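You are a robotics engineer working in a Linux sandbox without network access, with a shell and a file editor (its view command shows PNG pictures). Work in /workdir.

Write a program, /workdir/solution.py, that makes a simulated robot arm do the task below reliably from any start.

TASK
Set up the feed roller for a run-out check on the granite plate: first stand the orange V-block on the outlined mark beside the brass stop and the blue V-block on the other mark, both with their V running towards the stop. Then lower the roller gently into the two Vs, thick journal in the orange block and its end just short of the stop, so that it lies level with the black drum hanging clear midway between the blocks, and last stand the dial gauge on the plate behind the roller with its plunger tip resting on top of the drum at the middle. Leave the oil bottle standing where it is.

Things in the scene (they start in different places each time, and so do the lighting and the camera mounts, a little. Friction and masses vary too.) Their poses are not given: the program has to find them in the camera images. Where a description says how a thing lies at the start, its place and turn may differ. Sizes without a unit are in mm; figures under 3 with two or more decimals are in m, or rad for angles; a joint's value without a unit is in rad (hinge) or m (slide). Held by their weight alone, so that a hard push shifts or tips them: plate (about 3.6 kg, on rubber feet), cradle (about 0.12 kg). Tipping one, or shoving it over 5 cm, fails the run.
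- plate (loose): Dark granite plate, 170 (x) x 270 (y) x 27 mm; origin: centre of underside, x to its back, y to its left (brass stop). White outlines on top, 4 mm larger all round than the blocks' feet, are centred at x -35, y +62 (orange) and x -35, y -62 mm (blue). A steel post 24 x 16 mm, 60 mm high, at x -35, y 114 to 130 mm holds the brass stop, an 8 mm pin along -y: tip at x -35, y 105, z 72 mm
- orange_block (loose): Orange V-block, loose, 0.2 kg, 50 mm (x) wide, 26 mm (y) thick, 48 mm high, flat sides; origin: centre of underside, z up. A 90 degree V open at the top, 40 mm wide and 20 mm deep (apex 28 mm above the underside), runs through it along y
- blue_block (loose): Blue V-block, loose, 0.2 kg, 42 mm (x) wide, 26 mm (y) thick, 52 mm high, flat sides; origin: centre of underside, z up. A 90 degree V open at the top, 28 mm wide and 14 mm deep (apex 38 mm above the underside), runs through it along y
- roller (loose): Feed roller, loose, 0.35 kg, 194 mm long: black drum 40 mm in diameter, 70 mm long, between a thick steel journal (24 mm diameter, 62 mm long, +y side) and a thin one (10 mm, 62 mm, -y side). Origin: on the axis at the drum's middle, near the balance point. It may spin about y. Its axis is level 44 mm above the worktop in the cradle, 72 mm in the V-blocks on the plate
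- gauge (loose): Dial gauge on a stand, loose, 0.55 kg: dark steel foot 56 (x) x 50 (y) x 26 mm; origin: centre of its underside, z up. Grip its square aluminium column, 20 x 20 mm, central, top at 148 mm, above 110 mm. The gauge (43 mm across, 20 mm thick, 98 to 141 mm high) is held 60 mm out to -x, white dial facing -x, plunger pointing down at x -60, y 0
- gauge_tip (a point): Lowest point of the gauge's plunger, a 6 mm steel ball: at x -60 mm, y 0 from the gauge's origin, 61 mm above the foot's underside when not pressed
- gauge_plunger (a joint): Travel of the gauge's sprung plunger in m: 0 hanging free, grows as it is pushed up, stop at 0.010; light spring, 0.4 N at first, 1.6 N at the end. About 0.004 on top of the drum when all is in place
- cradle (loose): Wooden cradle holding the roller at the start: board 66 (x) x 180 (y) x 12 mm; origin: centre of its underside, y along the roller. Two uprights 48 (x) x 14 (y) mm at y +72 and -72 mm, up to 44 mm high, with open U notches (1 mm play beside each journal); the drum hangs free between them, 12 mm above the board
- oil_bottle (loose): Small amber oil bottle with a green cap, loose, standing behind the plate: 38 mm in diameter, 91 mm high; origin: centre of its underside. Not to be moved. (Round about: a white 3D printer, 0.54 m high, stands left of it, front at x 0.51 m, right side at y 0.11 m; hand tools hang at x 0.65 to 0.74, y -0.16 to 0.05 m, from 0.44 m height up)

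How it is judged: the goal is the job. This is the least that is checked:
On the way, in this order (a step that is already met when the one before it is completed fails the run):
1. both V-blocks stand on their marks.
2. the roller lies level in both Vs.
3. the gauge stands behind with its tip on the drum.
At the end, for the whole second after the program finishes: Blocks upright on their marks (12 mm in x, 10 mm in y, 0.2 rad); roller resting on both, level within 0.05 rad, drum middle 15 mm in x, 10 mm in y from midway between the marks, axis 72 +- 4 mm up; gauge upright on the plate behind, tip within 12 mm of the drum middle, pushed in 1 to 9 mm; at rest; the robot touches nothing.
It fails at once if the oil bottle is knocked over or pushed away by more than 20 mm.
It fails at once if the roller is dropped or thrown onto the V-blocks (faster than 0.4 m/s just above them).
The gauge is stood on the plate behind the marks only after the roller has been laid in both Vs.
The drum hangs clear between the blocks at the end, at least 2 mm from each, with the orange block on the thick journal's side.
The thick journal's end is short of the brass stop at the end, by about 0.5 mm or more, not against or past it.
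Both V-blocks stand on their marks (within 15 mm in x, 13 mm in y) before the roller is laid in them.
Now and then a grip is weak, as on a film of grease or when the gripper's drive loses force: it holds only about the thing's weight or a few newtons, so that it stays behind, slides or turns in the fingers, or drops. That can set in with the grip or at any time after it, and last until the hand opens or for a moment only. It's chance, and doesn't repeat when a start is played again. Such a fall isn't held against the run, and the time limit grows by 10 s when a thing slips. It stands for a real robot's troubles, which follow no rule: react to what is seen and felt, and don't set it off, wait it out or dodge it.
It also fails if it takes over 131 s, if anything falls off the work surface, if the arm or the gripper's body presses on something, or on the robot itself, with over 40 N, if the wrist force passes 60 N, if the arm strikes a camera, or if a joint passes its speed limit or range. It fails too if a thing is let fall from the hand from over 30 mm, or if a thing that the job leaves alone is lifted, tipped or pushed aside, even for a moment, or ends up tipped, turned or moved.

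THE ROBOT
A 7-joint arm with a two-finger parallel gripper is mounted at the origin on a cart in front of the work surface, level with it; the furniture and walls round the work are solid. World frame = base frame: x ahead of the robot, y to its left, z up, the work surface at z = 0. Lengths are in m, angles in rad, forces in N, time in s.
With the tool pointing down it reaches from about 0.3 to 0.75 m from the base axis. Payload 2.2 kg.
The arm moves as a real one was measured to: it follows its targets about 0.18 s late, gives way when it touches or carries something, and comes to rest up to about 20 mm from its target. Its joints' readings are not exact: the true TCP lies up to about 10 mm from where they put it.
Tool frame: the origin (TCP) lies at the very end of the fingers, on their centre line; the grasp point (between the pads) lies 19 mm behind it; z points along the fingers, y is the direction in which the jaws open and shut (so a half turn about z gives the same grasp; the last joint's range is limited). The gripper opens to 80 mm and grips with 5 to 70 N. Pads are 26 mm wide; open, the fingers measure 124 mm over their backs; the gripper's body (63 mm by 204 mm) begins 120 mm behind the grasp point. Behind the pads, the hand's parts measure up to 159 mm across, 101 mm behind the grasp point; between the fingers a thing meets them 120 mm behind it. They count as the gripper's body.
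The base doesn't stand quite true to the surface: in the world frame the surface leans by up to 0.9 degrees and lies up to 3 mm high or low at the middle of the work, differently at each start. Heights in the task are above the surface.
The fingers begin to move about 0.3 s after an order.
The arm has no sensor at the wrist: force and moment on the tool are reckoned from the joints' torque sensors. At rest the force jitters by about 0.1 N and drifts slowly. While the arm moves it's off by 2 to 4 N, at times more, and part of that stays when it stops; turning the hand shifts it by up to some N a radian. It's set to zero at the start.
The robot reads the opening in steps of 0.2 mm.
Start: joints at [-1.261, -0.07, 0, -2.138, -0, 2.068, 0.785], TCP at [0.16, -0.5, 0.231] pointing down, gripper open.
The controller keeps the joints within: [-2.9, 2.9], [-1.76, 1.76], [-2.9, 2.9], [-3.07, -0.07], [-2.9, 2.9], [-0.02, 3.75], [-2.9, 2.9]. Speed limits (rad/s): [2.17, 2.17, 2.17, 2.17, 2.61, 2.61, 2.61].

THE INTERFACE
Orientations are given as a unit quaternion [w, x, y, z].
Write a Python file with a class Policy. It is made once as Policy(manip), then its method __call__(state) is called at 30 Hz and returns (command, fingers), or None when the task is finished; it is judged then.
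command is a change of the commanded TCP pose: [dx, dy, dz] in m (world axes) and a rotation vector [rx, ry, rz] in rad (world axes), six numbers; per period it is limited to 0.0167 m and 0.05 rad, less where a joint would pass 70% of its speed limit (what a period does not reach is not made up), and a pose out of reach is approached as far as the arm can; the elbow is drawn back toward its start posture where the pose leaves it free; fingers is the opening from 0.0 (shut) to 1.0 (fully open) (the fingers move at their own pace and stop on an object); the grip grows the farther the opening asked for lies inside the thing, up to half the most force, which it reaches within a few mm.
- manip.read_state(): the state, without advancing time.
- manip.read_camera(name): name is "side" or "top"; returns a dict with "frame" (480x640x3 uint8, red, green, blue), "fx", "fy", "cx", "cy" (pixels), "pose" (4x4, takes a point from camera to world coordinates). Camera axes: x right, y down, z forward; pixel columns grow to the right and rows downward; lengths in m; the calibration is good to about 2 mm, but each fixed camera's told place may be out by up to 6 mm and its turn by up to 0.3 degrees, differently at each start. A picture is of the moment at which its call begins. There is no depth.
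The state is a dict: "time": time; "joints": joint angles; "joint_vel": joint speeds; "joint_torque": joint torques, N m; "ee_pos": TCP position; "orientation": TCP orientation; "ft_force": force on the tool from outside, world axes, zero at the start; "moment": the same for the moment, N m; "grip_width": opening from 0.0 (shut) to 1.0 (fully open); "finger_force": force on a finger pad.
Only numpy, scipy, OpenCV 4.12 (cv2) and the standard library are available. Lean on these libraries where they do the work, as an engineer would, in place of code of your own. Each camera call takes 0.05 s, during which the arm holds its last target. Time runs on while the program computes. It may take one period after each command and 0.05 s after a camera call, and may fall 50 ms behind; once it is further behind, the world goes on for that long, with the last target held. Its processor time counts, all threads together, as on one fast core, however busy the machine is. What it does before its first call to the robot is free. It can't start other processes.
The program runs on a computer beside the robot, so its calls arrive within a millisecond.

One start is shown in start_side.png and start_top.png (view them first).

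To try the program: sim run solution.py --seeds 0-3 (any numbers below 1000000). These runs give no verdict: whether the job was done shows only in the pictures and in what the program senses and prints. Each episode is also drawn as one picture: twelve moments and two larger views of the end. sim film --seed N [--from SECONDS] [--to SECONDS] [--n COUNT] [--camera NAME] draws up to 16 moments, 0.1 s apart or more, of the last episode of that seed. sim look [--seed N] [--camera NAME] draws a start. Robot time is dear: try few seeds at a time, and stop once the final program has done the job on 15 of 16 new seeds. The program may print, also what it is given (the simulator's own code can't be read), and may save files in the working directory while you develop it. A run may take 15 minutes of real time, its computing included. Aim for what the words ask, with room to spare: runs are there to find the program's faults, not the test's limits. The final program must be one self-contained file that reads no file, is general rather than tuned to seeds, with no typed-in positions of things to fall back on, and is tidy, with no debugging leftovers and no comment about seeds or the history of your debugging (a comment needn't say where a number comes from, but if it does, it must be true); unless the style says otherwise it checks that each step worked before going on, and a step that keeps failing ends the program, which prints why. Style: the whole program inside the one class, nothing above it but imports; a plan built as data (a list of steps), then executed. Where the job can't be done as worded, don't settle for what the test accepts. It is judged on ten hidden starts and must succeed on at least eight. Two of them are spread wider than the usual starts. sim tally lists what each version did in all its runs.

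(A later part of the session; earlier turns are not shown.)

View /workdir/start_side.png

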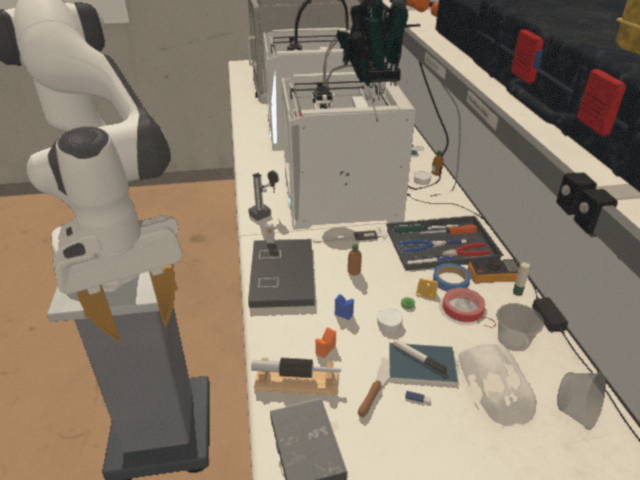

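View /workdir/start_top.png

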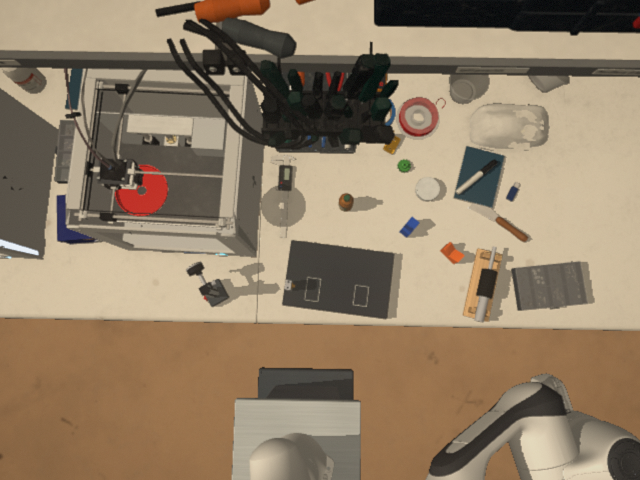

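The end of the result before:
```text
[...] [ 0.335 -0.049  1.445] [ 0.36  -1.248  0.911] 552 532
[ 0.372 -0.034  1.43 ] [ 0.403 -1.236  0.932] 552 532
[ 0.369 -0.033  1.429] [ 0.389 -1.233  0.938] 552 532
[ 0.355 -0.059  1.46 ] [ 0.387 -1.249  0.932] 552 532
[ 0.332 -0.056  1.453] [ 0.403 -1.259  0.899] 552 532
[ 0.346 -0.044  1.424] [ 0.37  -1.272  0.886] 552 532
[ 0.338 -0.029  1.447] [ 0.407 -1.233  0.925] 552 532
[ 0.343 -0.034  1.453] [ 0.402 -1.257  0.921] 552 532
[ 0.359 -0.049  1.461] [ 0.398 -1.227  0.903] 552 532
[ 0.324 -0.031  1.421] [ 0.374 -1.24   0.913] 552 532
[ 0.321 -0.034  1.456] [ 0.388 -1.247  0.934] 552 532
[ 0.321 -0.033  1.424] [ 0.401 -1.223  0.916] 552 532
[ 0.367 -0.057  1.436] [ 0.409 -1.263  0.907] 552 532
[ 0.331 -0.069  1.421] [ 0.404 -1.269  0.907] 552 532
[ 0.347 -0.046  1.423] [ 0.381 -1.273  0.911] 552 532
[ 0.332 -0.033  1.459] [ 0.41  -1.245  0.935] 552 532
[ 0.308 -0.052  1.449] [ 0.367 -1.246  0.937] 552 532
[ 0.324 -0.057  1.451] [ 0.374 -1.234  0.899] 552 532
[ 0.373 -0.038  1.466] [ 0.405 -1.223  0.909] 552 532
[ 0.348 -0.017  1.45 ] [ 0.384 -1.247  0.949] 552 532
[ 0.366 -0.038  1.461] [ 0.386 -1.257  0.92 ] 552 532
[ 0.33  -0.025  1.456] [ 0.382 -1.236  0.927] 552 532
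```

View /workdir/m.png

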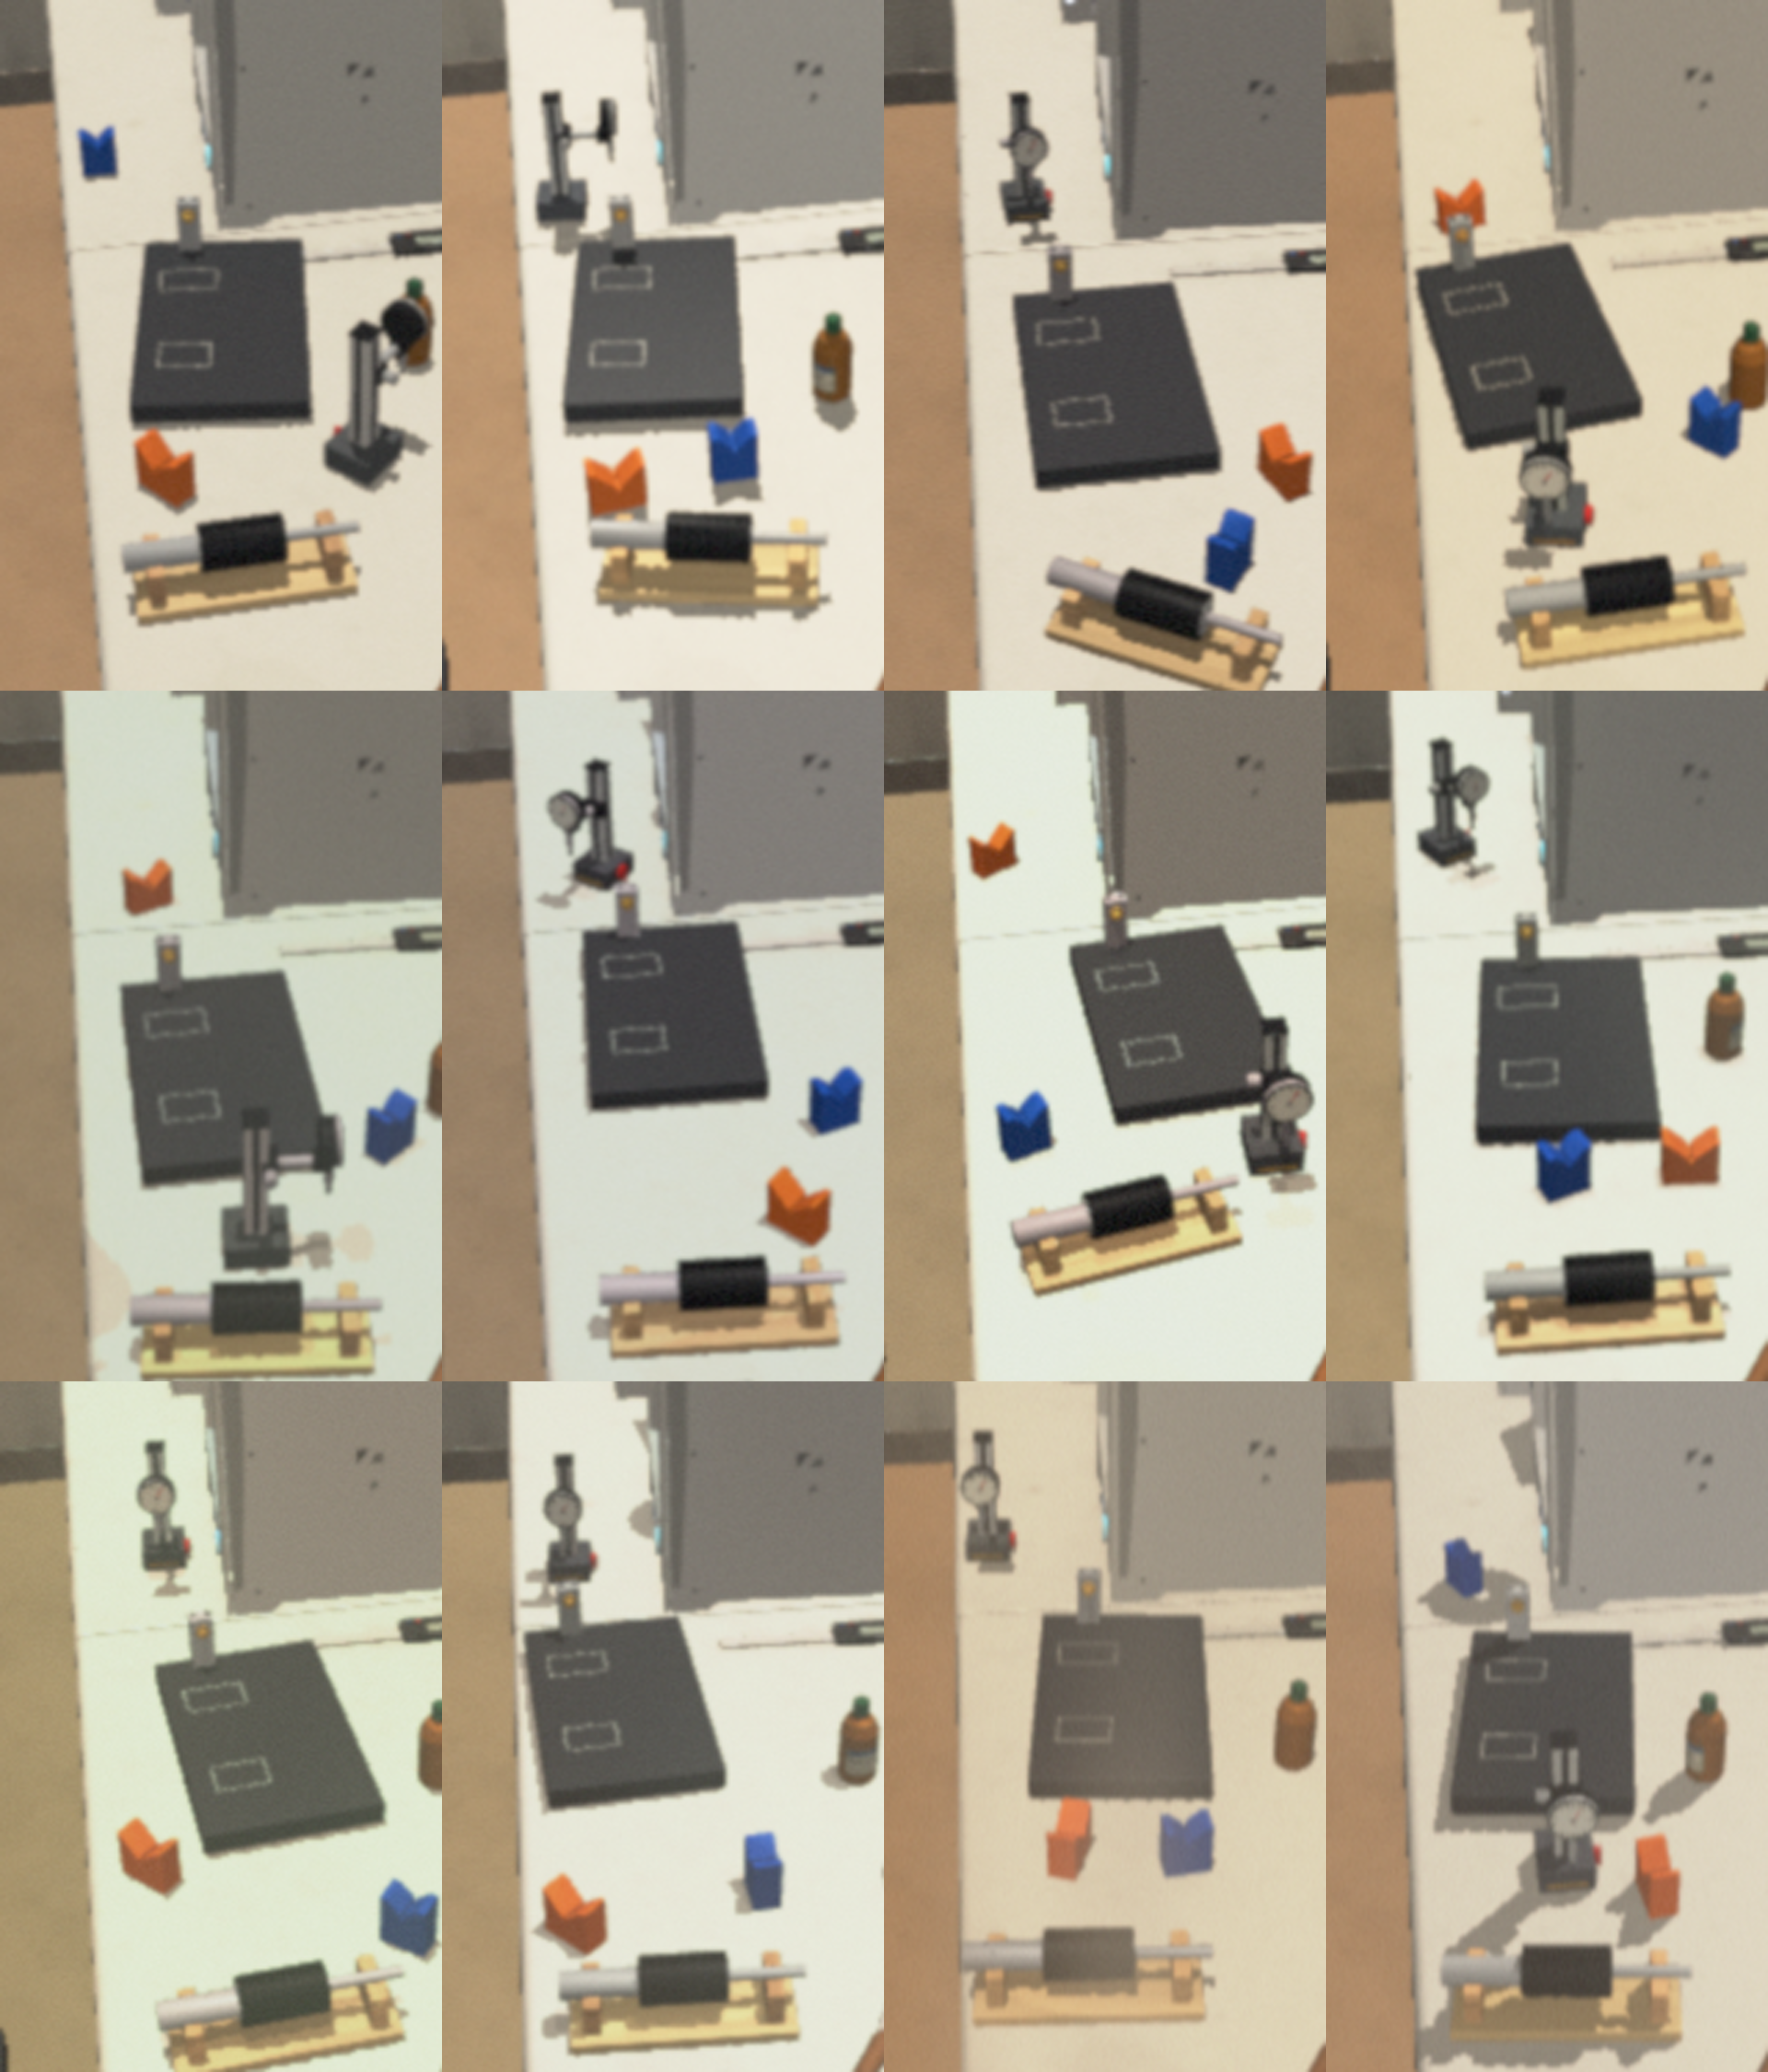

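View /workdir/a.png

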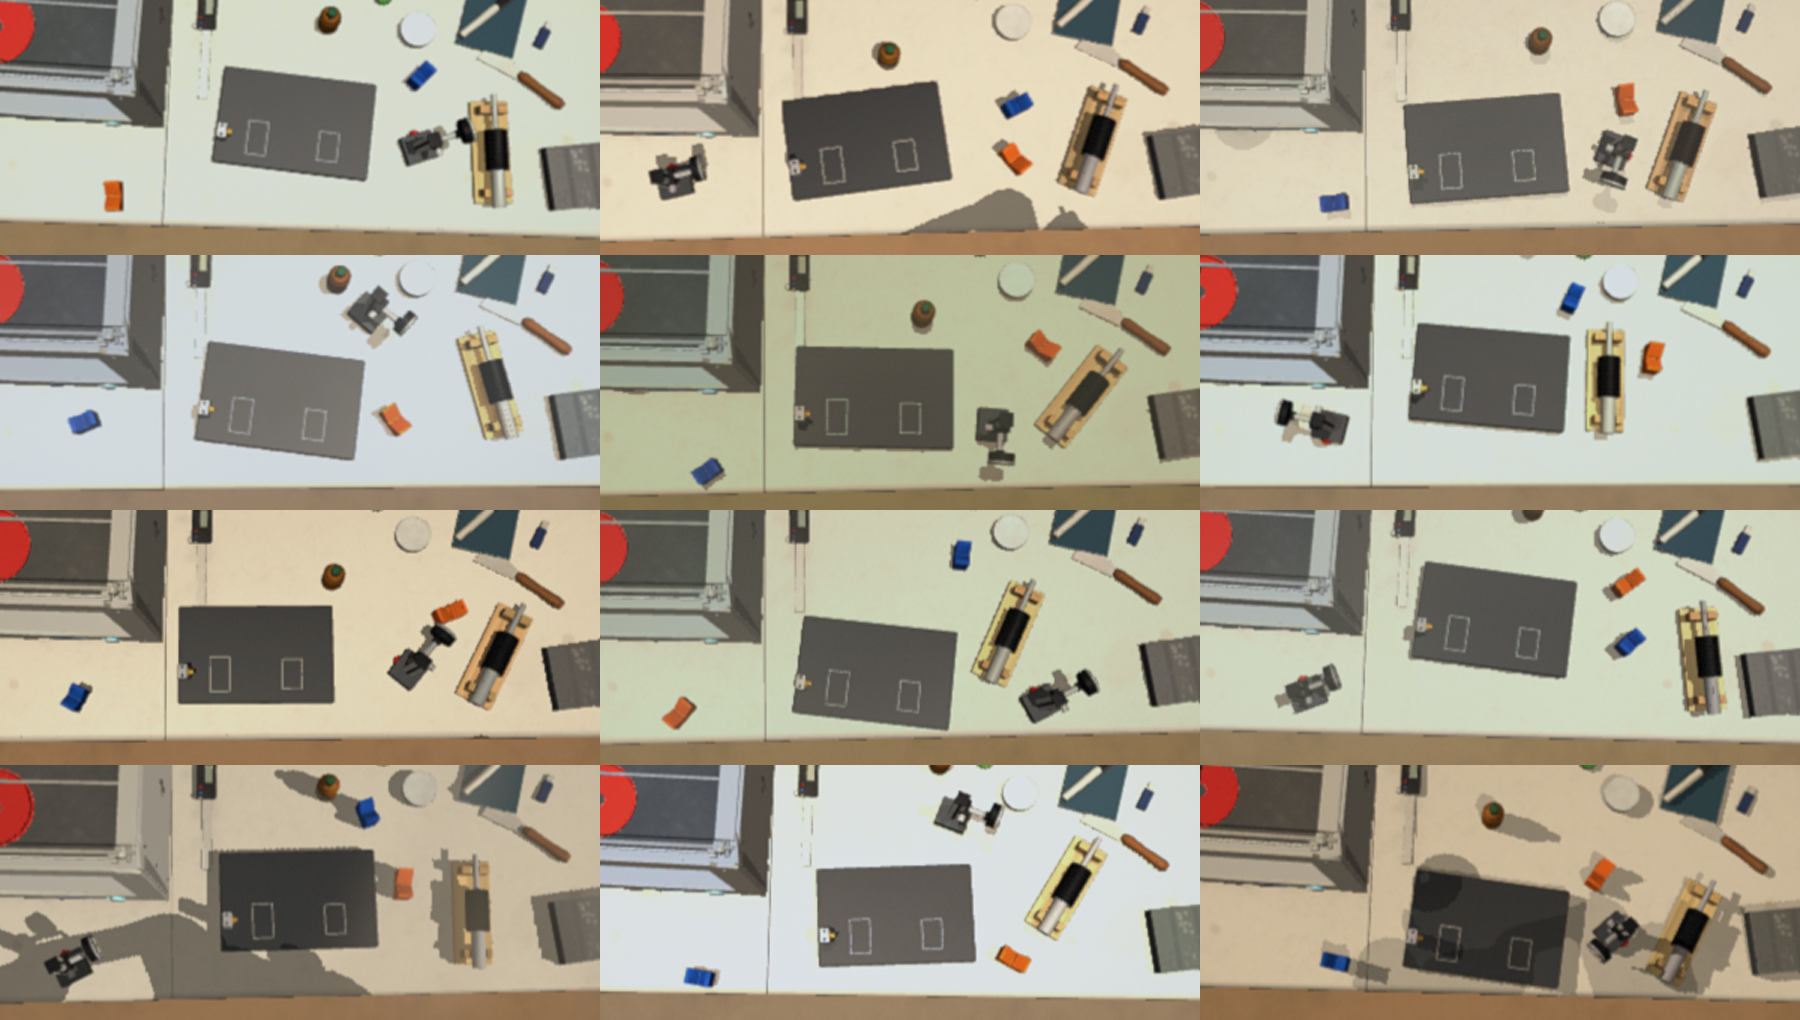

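```bash
cd /workdir/dev; cat > head.py <<'E'
import cv2
import numpy as np
from scipy.linalg import block_diag
from scipy.optimize import approx_fprime
from scipy.spatial import ConvexHull
from scipy.spatial.transform import Rotation


class Policy:
E
cat > vision.py <<'E'
    # ------------------------------------------------------------------ geometry

    @staticmethod
    def frame(x=0.0, y=0.0, z=0.0, rx=0.0, ry=0.0, rz=0.0):
        """4x4 pose from a shift and a rotation vector."""
        pose = np.eye(4)
        pose[:3, :3] = cv2.Rodrigues(np.array([rx, ry, rz], float))[0]
        pose[:3, 3] = x, y, z
        return pose

    @staticmethod
    def apply(pose, points):
        return points @ pose[:3, :3].T + pose[:3, 3]

    @staticmethod
    def gap(a, b):
        """Shift and rotation vector, in world axes, that take pose b to pose a."""
        turn = Rotation.from_matrix(a[:3, :3] @ b[:3, :3].T).as_rotvec()
        return np.r_[a[:3, 3] - b[:3, 3], turn]

    def shifted(self, pose, step):
        """The pose moved by a shift and turned about its own origin, in world axes."""
        out = self.frame(*step)
        out[:3, :3] = out[:3, :3] @ pose[:3, :3]
        out[:3, 3] += pose[:3, 3]
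        return out

    @staticmethod
    def solid(corners_mm, paint=None):
        """A convex part. Its paint names the colour cue by which its outline is found."""
        corners = np.array(corners_mm, float) / 1000
        planes = np.unique(ConvexHull(corners).equations.round(7), axis=0)
        return {"corners": corners, "planes": planes, "paint": paint}

    def box(self, xs, ys, zs, paint=None):
        return self.solid([(x, y, z) for x in xs for y in ys for z in zs], paint)

    def rod(self, axis, ends, radius, centre=(0, 0), paint=None):
        """A cylinder along one axis; centre gives its other two coordinates."""
        angles = np.arange(16) * np.pi / 8
        ring = 1.01 * radius * np.c_[np.cos(angles), np.sin(angles)] + centre
        return self.solid(np.vstack([np.insert(ring, axis, e, axis=1) for e in ends]), paint)

    def v_block(self, half, height, depth, paint):
        side = [(0, 0), (half, 0), (half, height), (depth, height), (0, height - depth)]
        return [self.solid([(s * x, y, z) for x, z in side for y in (-13, 13)], paint)
                for s in (-1, 1)]

    def build_shapes(self):
        box, rod = self.box, self.rod
        wedge = [(0, 0), (0.6, 0), (6.6, 10), (12.5, 20), (17.5, 30), (22, 40), (26, 50),
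                 (29.6, 60), (34, 76), (0, 76)]
        self.finger = {s: [self.solid([(x, s * t, -d) for t, d in wedge for x in (-13, 13)], "amber"),
                           box((-13, 13), (0, s * 39), (-139, -76), "amber_root")] for s in (-1, 1)}
        self.palm = box((-33, 33), (-104, 104), (-215, -137))
        self.links = {2: box((-75, 150), (-110, 110), (-380, 75)),
                      4: box((-70, 70), (-70, 135), (-400, 65)),
                      5: box((-60, 145), (-60, 90), (-60, 70)),
                      6: box((-60, 60), (-60, 60), (-30, 110))}
        self.shape = {
            "plate": [box((-85, 85), (-135, 135), (0, 27), "dark"),
                      box((-47, -23), (114, 130), (27, 87)),
                      rod(1, (105, 114), 4, (-35, 72))],
            "orange": self.v_block(25, 48, 20, "orange"),
            "blue": self.v_block(21, 52, 14, "blue"),
            "roller": [rod(1, (-35, 35), 20, paint="dark"),
                       rod(1, (35, 97), 12, paint="steel"),
                       rod(1, (-97, -35), 5, paint="steel")],
            "gauge": [box((-28, 28), (-25, 25), (0, 26), "dark"),
                      box((-10, 10), (-10, 10), (26, 148), "dark"),
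                      rod(0, (-70, -50), 21.5, (0, 119.5), "dark"),
                      box((-50, -10), (-6, 6), (95, 112)),
                      rod(2, (61, 98), 3, (-60, 0))],
            "cradle": [box((-33, 33), (-90, 90), (0, 12))]
                      + [box((s * r, s * 24), (y - 7, y + 7), (12, 44))
                         for y, r in ((72, 13), (-72, 6)) for s in (-1, 1)],
            "bottle": [rod(2, (0, 62), 19, paint="brown"), rod(2, (62, 91), 9, paint="green")],
        }

    def hand_parts(self, width):
        """Fingers and palm in the tool frame, at the given opening."""
        parts = [self.palm]
        for side, pieces in self.finger.items():
            move = np.array([0, side * width / 2, 0])
            for piece in pieces:
                planes = piece["planes"].copy()
                planes[:, 3] -= planes[:, :3] @ move
                parts.append(dict(piece, corners=piece["corners"] + move, planes=planes))
        return parts

    def chain(self, joints):
        """Link frames of the arm, followed by the tool frame."""
        frames, pose = [], np.eye(4)
        for (a, d, sa), q in zip(self.ARM, joints):
            ca, c, s = 1 - abs(sa), np.cos(q), np.sin(q)
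            pose = pose @ np.array([[c, -s, 0, a], [s * ca, c * ca, -sa, -d * sa],
                                    [s * sa, c * sa, ca, d * ca], [0, 0, 0, 1]])
            frames.append(pose)
        return frames + [pose @ self.flange]

    # --------------------------------------------------------------- calibration
    # self.cal holds the corrections to the top camera (0:6), the side camera (6:12), the
    # bench's height and lean (12:15) and the joint readings (15:22). Things and the tool
    # are described in the bench frame, whose z = 0 is the real work surface.

    def to_bench(self, cal):
        height, rx, ry = cal[12:15]
        return self.frame(z=0.5 * ry - height, rx=rx, ry=ry)

    def camera_pose(self, view, cal):
        return self.to_bench(cal) @ self.shifted(view["pose"], cal[view["slot"]])

    def tool_pose(self, joints, cal):
        return self.to_bench(cal) @ self.chain(joints + cal[15:22])[-1]

    def project(self, view, points, cal=None):
        pose = self.camera_pose(view, self.cal if cal is None else cal)
        local = (points - pose[:3, 3]) @ pose[:3, :3]
        return local[..., :2] / local[..., 2:] * view["focal"] + view["centre"]

    def rays(self, view, pixels):
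        """Camera position and the directions, of unit depth, through the pixels."""
        pose = self.camera_pose(view, self.cal)
        local = np.c_[(pixels - view["centre"]) / view["focal"], np.ones(len(pixels))]
        return pose[:3, 3], local @ pose[:3, :3].T

    # -------------------------------------------------------------------- vision

    @staticmethod
    def sample(image, pixels):
        return cv2.remap(image, pixels.astype(np.float32), None, cv2.INTER_LINEAR,
                         borderMode=cv2.BORDER_REPLICATE)

    def photo(self, name):
        """A picture, scaled so that the bench is white, with the arm's state at that moment."""
        state = self.manip.read_state()
        shot = self.manip.read_camera(name)
        view = {"name": name, "pose": np.array(shot["pose"]), "cues": {},
                "slot": slice(0, 6) if name == "top" else slice(6, 12),
                "focal": np.array([shot["fx"], shot["fy"]]),
                "centre": np.array([shot["cx"], shot["cy"]]),
                "joints": np.array(state["joints"]), "width": state["grip_width"] * self.OPENING}
        image = shot["frame"].astype(np.float32)
        if name not in self.white:
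            spots = np.moveaxis(np.mgrid[0.38:0.7:0.01, -0.5:0.1:0.01, 0:1], 0, -1)[:, :, 0]
            colours = self.sample(image, self.project(view, spots)).reshape(-1, 3)
            light = colours.sum(1)
            self.white[name] = np.median(colours[light >= np.percentile(light, 55)], axis=0)
        view["image"] = image / self.white[name]
        return view

    @staticmethod
    def cue(view, paint):
        """A map that is high on things of the given paint."""
        if paint not in view["cues"]:
            r, g, b = cv2.split(cv2.GaussianBlur(view["image"], (3, 3), 0.6))
            total = r + g + b + 0.15
            view["cues"][paint] = {
                "dark": lambda: -0.6 * np.log(total / 3),
                "steel": lambda: -0.6 * np.log(total / 3),
                "orange": lambda: 5 * np.maximum(r - 1.35 * g + 0.1 * b, 0) / total,
                "blue": lambda: 3 * np.maximum(b - r, 0) / total,
                "amber": lambda: 6 * np.maximum(g - b - np.maximum(r - 1.6 * g, 0), 0) / total,
                "brown": lambda: 3 * np.maximum(r - b, 0) / total,
                "green": lambda: 8 * np.maximum(g - np.maximum(r, b), 0) / total,
            }[paint]()
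        return view["cues"][paint]

    def scenery(self, view, without):
        """Everything that may hide a thing in a view, as (pose, part)."""
        frames = [self.to_bench(self.cal) @ f for f in self.chain(view["joints"] + self.cal[15:22])]
        items = [(frames[i], part) for i, part in self.links.items()]
        if without != "hand":
            items += [(frames[-1], part) for part in self.hand_parts(view["width"])]
        for name, pose in self.pose.items():
            if name != without:
                pose = frames[-1] @ self.in_hand if name == self.held else pose
                items += [(pose, part) for part in self.shape[name]]
        return items

    def first_hits(self, view, pixels, items):
        """For each pixel, the index of the nearest item on its ray and the depth (inf: none)."""
        origin, directions = self.rays(view, pixels)
        normals = [part["planes"][:, :3] @ pose[:3, :3].T for pose, part in items]
        outside = np.concatenate([n @ (origin - pose[:3, 3]) + part["planes"][:, 3]
                                  for n, (pose, part) in zip(normals, items)])
        starts = np.cumsum([0] + [len(n) for n in normals[:-1]])
        slope = directions @ np.vstack(normals).T + 1e-12
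        depth = -outside / slope
        enter = np.maximum.reduceat(np.where(slope < 0, depth, 0), starts, axis=1)
        leave = np.minimum.reduceat(np.where(slope > 0, depth, np.inf), starts, axis=1)
        enter[enter >= leave] = np.inf
        return enter.argmin(1), enter.min(1)

    def outline(self, view, parts, pose, others):
        """Visible outline of the painted parts: own-frame points, image normals, paints."""
        points, normals, paints = [], [], []
        for part in parts:
            if part["paint"] in (None, "amber_root"):
                continue
            pixels = self.project(view, self.apply(pose, part["corners"]))
            ring = cv2.convexHull(pixels.astype(np.float32), returnPoints=False)[:, 0]
            sides = pixels[np.roll(ring, -1)] - pixels[ring]
            lengths = np.linalg.norm(sides, axis=1) + 1e-9
            ends = np.cumsum(lengths)
            along = np.arange(0.7, ends[-1], max(1.5, ends[-1] / 120))
            k = np.searchsorted(ends, along)
            share = 1 - (ends[k] - along)[:, None] / lengths[k, None]
            corners = part["corners"]
            points.append(corners[ring[k]] * (1 - share) + corners[np.roll(ring, -1)[k]] * share)
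            normals.append(sides[k, ::-1] * (1, -1) / lengths[k, None])
            paints += [part["paint"]] * len(k)
        points, normals, paints = np.vstack(points), np.vstack(normals), np.array(paints)
        placed = self.apply(pose, points)
        pixels = self.project(view, placed)
        camera = self.camera_pose(view, self.cal)
        depth = (placed - camera[:3, 3]) @ camera[:3, 2]
        items = [(pose, part) for part in parts] + others
        painted = np.array([str(part["paint"]).split("_")[0] for _, part in items])
        inner, inner_depth = self.first_hits(view, pixels - 0.8 * normals, items)
        outer, outer_depth = self.first_hits(view, pixels + 1.8 * normals, items)
        own = (inner < len(parts)) & (painted[inner] == paints) & np.isfinite(inner_depth)
        merged = np.isfinite(outer_depth) & (painted[outer] == paints) & (outer < len(parts))
        covered = (outer_depth < depth - 0.005) & (outer >= len(parts))
        merged |= np.isfinite(outer_depth) & (painted[outer] == "dark") & (paints != "amber") \
            & np.isin(paints, ("dark",)) | (np.isfinite(outer_depth) & (outer < len(parts)) & (paints == "steel"))
        keep = own & ~merged & ~covered & np.all((pixels > 8) & (pixels < (632, 472)), axis=1)
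        return points[keep], normals[keep], paints[keep], pixels[keep]

    def find_edges(self, view, pixels, normals, paints, reach):
        """The edge nearest in kind to each outline point, along its normal, and whether one is there."""
        steps = np.arange(-reach - 2, reach + 2.1, 0.5)
        track = pixels[:, None] + steps[None, :, None] * normals[:, None]
        colour = self.sample(view["image"], track)
        contrast = np.zeros(track.shape[:2])
        contrast[:, 1:-1] = np.linalg.norm(colour[:, 2:] - colour[:, :-2], axis=2)
        drop = np.zeros_like(contrast)
        for paint in np.unique(paints):
            level = self.sample(self.cue(view, paint), track[paints == paint])
            fall = level[:, 1:-7] - level[:, 7:-1]
            drop[paints == paint, 4:-4] = np.abs(fall) + 0.05 if paint == "steel" else fall
        score = np.sqrt(contrast) * np.maximum(drop, 0) * np.exp(-0.4 * (steps / reach) ** 2)
        rows, best = np.arange(len(pixels))[:, None], np.clip(score.argmax(1), 4, len(steps) - 5)[:, None]
        near = best + np.arange(-2, 3)
        peak = np.take_along_axis(near, contrast[rows, near].argmax(1)[:, None], 1) + np.arange(-2, 3)
        weight = np.maximum(contrast[rows, peak] - 0.5 * contrast[rows, peak[:, 2:3]], 1e-9)
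        offset = (weight * steps[peak]).sum(1) / weight.sum(1)
        found = (drop[rows, best][:, 0] > 0.08) & (contrast[rows, peak[:, 2:3]][:, 0] > 0.05)
        return pixels + offset[:, None] * normals, found

    def fit(self, name, views, guess, spread, reaches=(4, 2.5, 2), learn=False):
        """Fit a thing's outline to the pictures; returns its pose and the share of outline matched.

        guess maps a calibration to the expected pose, and spread gives that pose's uncertainty
        (bench axes). With learn, a good fit also updates the calibration, Kalman fashion.
        """
        parts = self.hand_parts(views[0]["width"]) if name == "hand" else self.shape[name]
        others = [self.scenery(view, name) for view in views]
        start, count = self.cal, len(self.cal) if learn else 0
        blur = np.tile([0.15, 0.15, 0.3] if learn else [0.3, 0.3, 0.3], len(views))
        prior = block_diag(self.cal_info[:count, :count], np.diag(np.r_[spread, blur] ** -2.0))
        params = np.zeros(len(prior))

        def unpack(p):
            cal = start + p[:count] if learn else start
            return cal, self.shifted(guess(cal), p[count:count + 6])

        def misses(p):
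            cal, pose = unpack(p)
            slack = p[count + 6:].reshape(-1, 3)
            return np.concatenate([
                ((self.project(views[i], self.apply(pose, pts), cal) + slack[i, :2] - edges) * nrm).sum(1)
                + slack[i, 2] for i, pts, nrm, edges in matches])

        for reach in reaches:
            self.cal, pose = unpack(params)
            matches, total = [], 0
            for i, view in enumerate(views):
                points, normals, paints, pixels = self.outline(view, parts, pose, others[i])
                if len(points) >= 8:
                    edges, found = self.find_edges(view, pixels, normals, paints, reach)
                    matches.append((i, points[found], normals[found], edges[found]))
                    total += len(points)
            self.cal = start
            if sum(len(m[1]) for m in matches) < 15:
                return pose, 0.0
            miss, slope = misses(params), approx_fprime(params, misses, 1e-5)
            step = np.zeros_like(params)
            for scale in np.geomspace(reach, 0.5, 7):
                weight = 1 / (1 + ((miss + slope @ step) / scale) ** 2) ** 2 / 0.5 ** 2
                info = prior + slope.T @ (weight[:, None] * slope)
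                step = -np.linalg.solve(info, prior @ params + slope.T @ (weight * miss))
            params = params + step
        quality = np.sum(np.abs(miss + slope @ step) < 0.7) / total
        cal, pose = unpack(params)
        if learn and quality > self.GOOD_FIT:
            self.cal, self.cal_info = cal, np.linalg.inv(np.linalg.inv(info)[:count, :count])
        return pose, quality

    @staticmethod
    def edge_field(image, floor):
        """Gradient directions of a map, fading out where it is flat."""
        field = np.dstack(cv2.spatialGradient(image)) if image.dtype == np.uint8 else np.dstack(
            [cv2.Sobel(image, cv2.CV_32F, 1, 0), cv2.Sobel(image, cv2.CV_32F, 0, 1)])
        return field / (np.linalg.norm(field, axis=2, keepdims=True) + floor)

    def sweep(self, name, views, spot, rests, turns, span):
        """Template search around a spot over the ways of resting and turning: [(score, pose)]."""
        paint = self.shape[name][0]["paint"]
        parts = [part["corners"] for part in self.shape[name] if part["paint"] == paint]
        cuts = np.cumsum([len(c) for c in parts])[:-1]
        shifts = np.mgrid[-span:span:0.0025, -span:span:0.0025, 0:1].reshape(3, -1).T
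        results = []
        for rest in rests:
            poses = [self.frame(*spot, rz=turn) @ rest for turn in turns]
            scores = np.zeros((len(poses), len(shifts)))
            for view in views:
                if ("field", paint) not in view["cues"]:
                    view["cues"]["field", paint] = self.edge_field(self.cue(view, paint), 0.5)
                field = view["cues"]["field", paint]
                moves = self.project(view, poses[0][:3, 3] + shifts) - self.project(view, poses[0][:3, 3])
                pad = int(np.abs(moves).max()) + 2
                outlines = self.project(view, np.array([self.apply(p, np.vstack(parts)) for p in poses]))
                for k, pixels in enumerate(outlines):
                    low = np.floor(pixels.min(0)).astype(int) - 3
                    w, h = np.ceil(pixels.max(0)).astype(int) + 4 - low
                    x, y = low - pad
                    if min(x, y) < 0 or x + w + 2 * pad > 640 or y + h + 2 * pad > 480:
                        continue
                    mask = np.zeros((h, w), np.uint8)
                    for piece in np.split(pixels - low, cuts):
                        cv2.fillConvexPoly(mask, cv2.convexHull((piece * 16).astype(np.int32)), 255, shift=4)
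                    template = self.edge_field(cv2.GaussianBlur(mask.astype(np.float32), (3, 3), 0), 200)
                    match = cv2.matchTemplate(field[y:y + h + 2 * pad, x:x + w + 2 * pad], template, cv2.TM_CCORR)
                    scores[k] += self.sample(match, moves[None] + pad)[0] / np.linalg.norm(template, axis=2).sum()
            results += [(row.max() / len(views), self.frame(*shifts[row.argmax()]) @ pose)
                        for row, pose in zip(scores, poses)]
        return results

    def blobs(self, name, view, count):
        """Places on the bench where the top view shows most of the thing's paint."""
        size, height = self.BLOB[name]
        (x0, x1), (y0, y1), cell = *self.BENCH, 0.004
        grid = np.moveaxis(np.mgrid[x0:x1:cell, y0:y1:cell, height:height + 1], 0, -1)[:, :, 0]
        level = self.sample(self.cue(view, self.shape[name][0]["paint"]), self.project(view, grid))
        if "plate" in self.pose and self.shape[name][0]["paint"] == "dark":
            local = self.apply(np.linalg.inv(self.pose["plate"]), grid)
            on_plate = np.all(np.abs(local[..., :2]) < (0.09, 0.14), axis=2)
            level[on_plate] -= np.median(level[on_plate])
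        sigma = size / cell / 3
        level = cv2.GaussianBlur(level, (0, 0), sigma) - cv2.GaussianBlur(level, (0, 0), 2.5 * sigma)
        level[(grid[..., 0] > self.PRINTER[0] - 0.02) & (grid[..., 1] > self.PRINTER[1] - 0.02)] = 0
        peaks = (level == cv2.dilate(level, np.ones((9, 9), np.uint8))) & (level > 0.25 * level.max())
        return grid[peaks][np.argsort(-level[peaks])[:count], :2]

    def search(self, name, views, rests):
        """Find a thing anywhere on the bench; returns its pose and the share of outline matched."""
        coarse = views[:1] if name == "plate" else views
        turns = {"plate": np.arange(-0.8, 0.8, 0.05), "bottle": [0.0],
                 "gauge": np.arange(30) * np.pi / 15}.get(name, np.arange(15) * np.pi / 15)
        if len(rests) > 1:
            turns = np.arange(24) * np.pi / 12
        found = []
        for spot in self.blobs(name, views[0], 2 if name == "plate" else 7):
            found += self.sweep(name, coarse, spot, rests, turns, 0.07 if name in ("gauge", "plate") else 0.025)
        found.sort(key=lambda item: -item[0])
        tried, results = [], []
        for score, pose in found:
            if len(tried) == 3 or score < 0.75 * found[0][0]:
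                break
            if all(np.linalg.norm(self.gap(pose, t) / (0.02, 0.02, 0.02, 0.5, 0.5, 0.5)) > 1 for t in tried):
                tried.append(pose)
                for option in [pose] + [self.shifted(pose, (0, 0, 0, 0, 0, np.pi))] * (name == "roller"):
                    fitted, quality = self.fit(name, coarse, lambda _: option, self.STANDING)
                    results.append((quality + score, fitted, quality))
        return max(results, key=lambda item: item[0])[1:] if results else (None, 0.0)

E
cat > consts.py <<'E'
    ARM = [(0, 0.333, 0), (0, 0, -1), (0, 0.316, 1), (0.0825, 0, 1), (-0.0825, 0.384, -1),
           (0, 0, 1), (0.088, 0, 1)]
    OPENING = 0.08
    BENCH = (0.30, 0.76), (-0.66, 0.46)
    PRINTER = 0.51, 0.11, 0.54
    GOOD_FIT = 0.45
    STANDING = (0.01, 0.01, 0.0003, 0.003, 0.003, 0.2)
    BLOB = {"plate": (0.17, 0.027), "orange": (0.035, 0.04), "blue": (0.035, 0.04),
            "roller": (0.045, 0.05), "gauge": (0.05, 0.04), "bottle": (0.035, 0.06)}
    def __init__(self, manip):
        self.manip = manip
        self.flange = self.frame(z=0.3123, rz=-0.785)
        self.build_shapes()
        self.cal = np.zeros(22)
        self.cal_info = np.diag(np.r_[([0.0035] * 3 + [0.0025] * 3) * 2, 0.002, 0.008, 0.008, [0.005] * 7] ** -2.0)
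        self.white, self.pose, self.held, self.in_hand = {}, {}, None, None

E
cat > off.py <<'E'
import pickle,time,sys,cv2,numpy as np
cv2.setNumThreads(1)
np.set_printoptions(precision=3,suppress=True,linewidth=170)
import os
src=open('../solution.py').read() if os.path.exists('../solution.py') else ''.join(open(f).read() for f in ('head.py','consts.py','vision.py'))
exec(src)
Q0=[-1.261,-0.07,0,-2.138,0,2.068,0.785]
class M:
    def __init__(s,t,sd,st=None): s.c={'top':t,'side':sd}; s.st=st or {'joints':Q0,'grip_width':1.}
    def read_state(s): return s.st
    def read_camera(s,n): return s.c[n]
def draw(P,v,items,centre,size,k=4):
    u=P.project(v,np.array(centre,float)); lo=(u-np.array(size)/2).astype(int)
    im=cv2.getRectSubPix(np.clip(v['image']*220,0,255).astype('u1'),size,tuple(map(float,lo+(np.array(size)-1)/2)))
    im=cv2.resize(im,None,fx=k,fy=k,interpolation=cv2.INTER_CUBIC)
    for n,pose in items:
        parts=P.hand_parts(v['width']) if n=='hand' else P.shape[n]
        for p in P.outline(v,parts,pose,P.scenery(v,n))[3]:
            cv2.circle(im,tuple(((p-lo+.5)*k-.5).round().astype(int).tolist()),1,(0,255,0),-1)
    return im[...,::-1]
E
cat > t1.py <<'E'
from off import *
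S=pickle.load(open('../data/starts.pkl','rb'));out=[];G=[]
for i,(t,s) in enumerate(S):
    P=Policy(M(t,s));V=[P.photo('top'),P.photo('side')];t0=time.process_time();line=''
    for n in ('plate','roller','orange','blue','bottle','gauge'):
        pose,q=P.search(n,V,[P.frame(z=.044 if n=='roller' else 0)])
        if n!='bottle': pose,q=P.fit(n,V,lambda c:pose,P.STANDING,(8,4,2) if n=='plate' else (3,2),learn=True)
        P.pose[n]=pose
        if n=='roller':P.pose['cradle']=P.frame(z=-.044)@pose
        line+='%s %.3f %.3f %4.0f q%.2f| '%(n[:2],*pose[:2,3],np.degrees(np.arctan2(pose[1,0],pose[0,0])),q)
    print(i,line,round(time.process_time()-t0,1))
    it=[(n,p) for n,p in P.pose.items() if n!='cradle']
    out.append(draw(P,V[0],it,[.52,-.1,0],(340,150),2))
    G.append(np.hstack([draw(P,v,it,P.pose['gauge'][:3,3]+[0,0,.07],(70,90),4) for v in V]))
cv2.imwrite('../m.png',np.vstack([np.hstack(out[i*3:i*3+3]) for i in range(8)]))
cv2.imwrite('../a.png',np.vstack([np.hstack(G[i*3:i*3+3]) for i in range(5)]))
E
OMP_NUM_THREADS=1 python3 t1.py
```

```text
0 pl 0.492 -0.069   -8 q0.96| ro 0.464 -0.403   90 q0.82| or 0.413 -0.282  128 q0.91| bl 0.391 0.277   -1 q0.95| bo 0.671 -0.140    4 q0.62| ga 0.592 -0.278 -138 q0.67|  1.5
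1 pl 0.480 -0.066   -7 q0.99| ro 0.489 -0.399   78 q0.77| or 0.420 -0.300    7 q0.89| bl 0.527 -0.281    0 q0.95| bo 0.637 -0.188    3 q0.77| ga 0.400 0.179  173 q0.82|  1.5
2 pl 0.480 -0.143    1 q0.99| ro 0.489 -0.464   60 q0.73| or 0.622 -0.292  112 q0.97| bl 0.554 -0.395   55 q0.97| bo 0.702 -0.216    2 q0.73| ga 0.416 0.191   95 q0.83|  1.3
3 pl 0.453 -0.075    8 q0.94| ro 0.504 -0.444   92 q0.80| or 0.407 0.157   16 q0.92| bl 0.616 -0.246  132 q0.96| bo 0.660 -0.189    8 q0.76| ga 0.460 -0.325   78 q0.65|  1.3
4 pl 0.473 -0.153    1 q0.92| ro 0.470 -0.473   83 q0.77| or 0.428 0.159   22 q0.98| bl 0.619 -0.267   38 q0.99| bo 0.685 -0.217   -1 q0.79| ga 0.483 -0.371  176 q0.76|  1.4
5 pl 0.488 -0.067   -2 q0.99| ro 0.487 -0.467   86 q0.71| or 0.565 -0.373  134 q0.97| bl 0.624 -0.245   17 q0.97| bo 0.717 -0.213    3 q0.71| ga 0.443 0.217   51 q0.88|  1.3
6 pl 0.554 -0.082    4 q0.93| ro 0.475 -0.370   99 q0.72| or 0.389 0.253   34 q0.97| bl 0.397 -0.238   20 q0.98| bo 0.713 -0.193    2 q0.81| ga 0.615 -0.282   88 q0.78|  1.4
7 pl 0.501 -0.114   -5 q0.97| ro 0.498 -0.460   88 q0.76| or 0.593 -0.303   -4 q0.98| bl 0.480 -0.306   20 q0.95| bo 0.659 -0.128    8 q0.78| ga 0.403 0.295  119 q0.87|  1.3
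8 pl 0.519 -0.121    5 q0.97| ro 0.487 -0.468   92 q0.69| or 0.397 -0.275  133 q0.94| bl 0.604 -0.391  140 q0.93| bo 0.677 -0.195    4 q0.81| ga 0.453 0.254   85 q0.91|  1.3
9 pl 0.448 -0.061    4 q0.99| ro 0.472 -0.462   87 q0.74| or 0.391 -0.361  133 q0.95| bl 0.556 -0.332   94 q0.95| bo 0.672 -0.182    8 q0.82| ga 0.413 0.228   86 q0.89|  1.3
10 pl 0.503 -0.068   -6 q0.98| ro 0.442 -0.429   86 q0.72| or 0.438 -0.276   70 q0.90| bl 0.537 -0.294    6 q1.00| bo 0.659 -0.163    6 q0.77| ga 0.381 0.248   85 q0.83|  1.4
11 pl 0.481 -0.087   -8 q0.96| ro 0.459 -0.452   82 q0.79| or 0.549 -0.337   96 q0.95| bl 0.413 0.183  117 q0.97| bo 0.623 -0.176    8 q0.78| ga 0.475 -0.293   90 q0.73|  1.3
12 pl 0.523 -0.108   -6 q0.95| ro 0.483 -0.456   92 q0.66| or 0.387 0.198    5 q0.98| bl 0.612 -0.330  137 q1.00| bo 0.707 -0.167    7 q0.77| ga 0.486 -0.329  108 q0.75|  1.4
13 pl 0.496 -0.061    6 q0.98| ro 0.489 -0.451   68 q0.76| or 0.458 -0.313   39 q0.97| bl 0.549 -0.321  115 q0.99| bo 0.640 -0.104    7 q0.77| ga 0.433 0.264  102 q0.82|  1.4
14 pl 0.479 -0.092    3 q0.98| ro 0.478 -0.432   68 q0.68| or 0.557 -0.337    6 q0.95| bl 0.391 0.164   96 q0.97| bo 0.662 -0.192    6 q0.75| ga 0.473 -0.314  -22 q0.77|  1.4
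15 pl 0.487 -0.085   -8 q0.97| ro 0.512 -0.448  102 q0.70| or 0.451 -0.281   36 q0.97| bl 0.451 0.243  111 q0.98| bo 0.693 -0.191    6 q0.78| ga 0.638 -0.243   48 q0.84|  1.3
16 pl 0.493 -0.076   -2 q0.93| ro 0.492 -0.436   49 q0.83| or 0.576 -0.370   50 q0.98| bl 0.374 0.205  123 q0.93| bo 0.635 -0.165    2 q0.76| ga 0.444 -0.279   -6 q0.82|  1.3
17 pl 0.528 -0.099   -5 q0.95| ro 0.524 -0.302   86 q0.73| or 0.560 -0.387  170 q0.91| bl 0.667 -0.248  155 q0.98| bo 0.777 -0.179    5 q0.80| ga 0.444 0.178 -103 q0.71|  1.3
18 pl 0.487 -0.040   -0 q0.95| ro 0.482 -0.458   62 q0.76| or 0.557 -0.379  111 q0.90| bl 0.414 0.270  152 q0.97| bo 0.621 -0.178    3 q0.72| ga 0.459 -0.306  141 q0.78|  1.3
19 pl 0.457 -0.076   -7 q0.98| ro 0.522 -0.315   65 q0.68| or 0.392 0.259  139 q0.97| bl 0.660 -0.234  173 q0.92| bo 0.780 -0.163    3 q0.74| ga 0.398 -0.364  117 q0.74|  1.5
20 pl 0.544 -0.109   -7 q0.91| ro 0.484 -0.479   94 q0.79| or 0.612 -0.345  127 q0.90| bl 0.508 -0.347  133 q0.95| bo 0.746 -0.178    3 q0.79| ga 0.408 0.212  111 q0.83|  1.4
21 pl 0.507 -0.113    0 q0.82| ro 0.479 -0.423   89 q0.76| or 0.530 -0.301  176 q0.90| bl 0.656 -0.242   18 q0.93| bo 0.701 -0.172    4 q0.64| ga 0.398 0.277  116 q0.61|  1.3
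22 pl 0.478 -0.109    3 q0.97| ro 0.532 -0.410   57 q0.76| or 0.404 -0.311   62 q0.91| bl 0.367 0.224   82 q0.87| bo 0.753 -0.189    3 q0.79| ga 0.657 -0.213   69 q0.81|  1.3
23 pl 0.451 -0.094   -7 q0.95| ro 0.455 -0.446   64 q0.71| or 0.551 -0.292  147 q0.96| bl 0.387 0.163   79 q0.86| bo 0.650 -0.101    7 q0.78| ga 0.453 -0.320  -48 q0.69|  1.4
```

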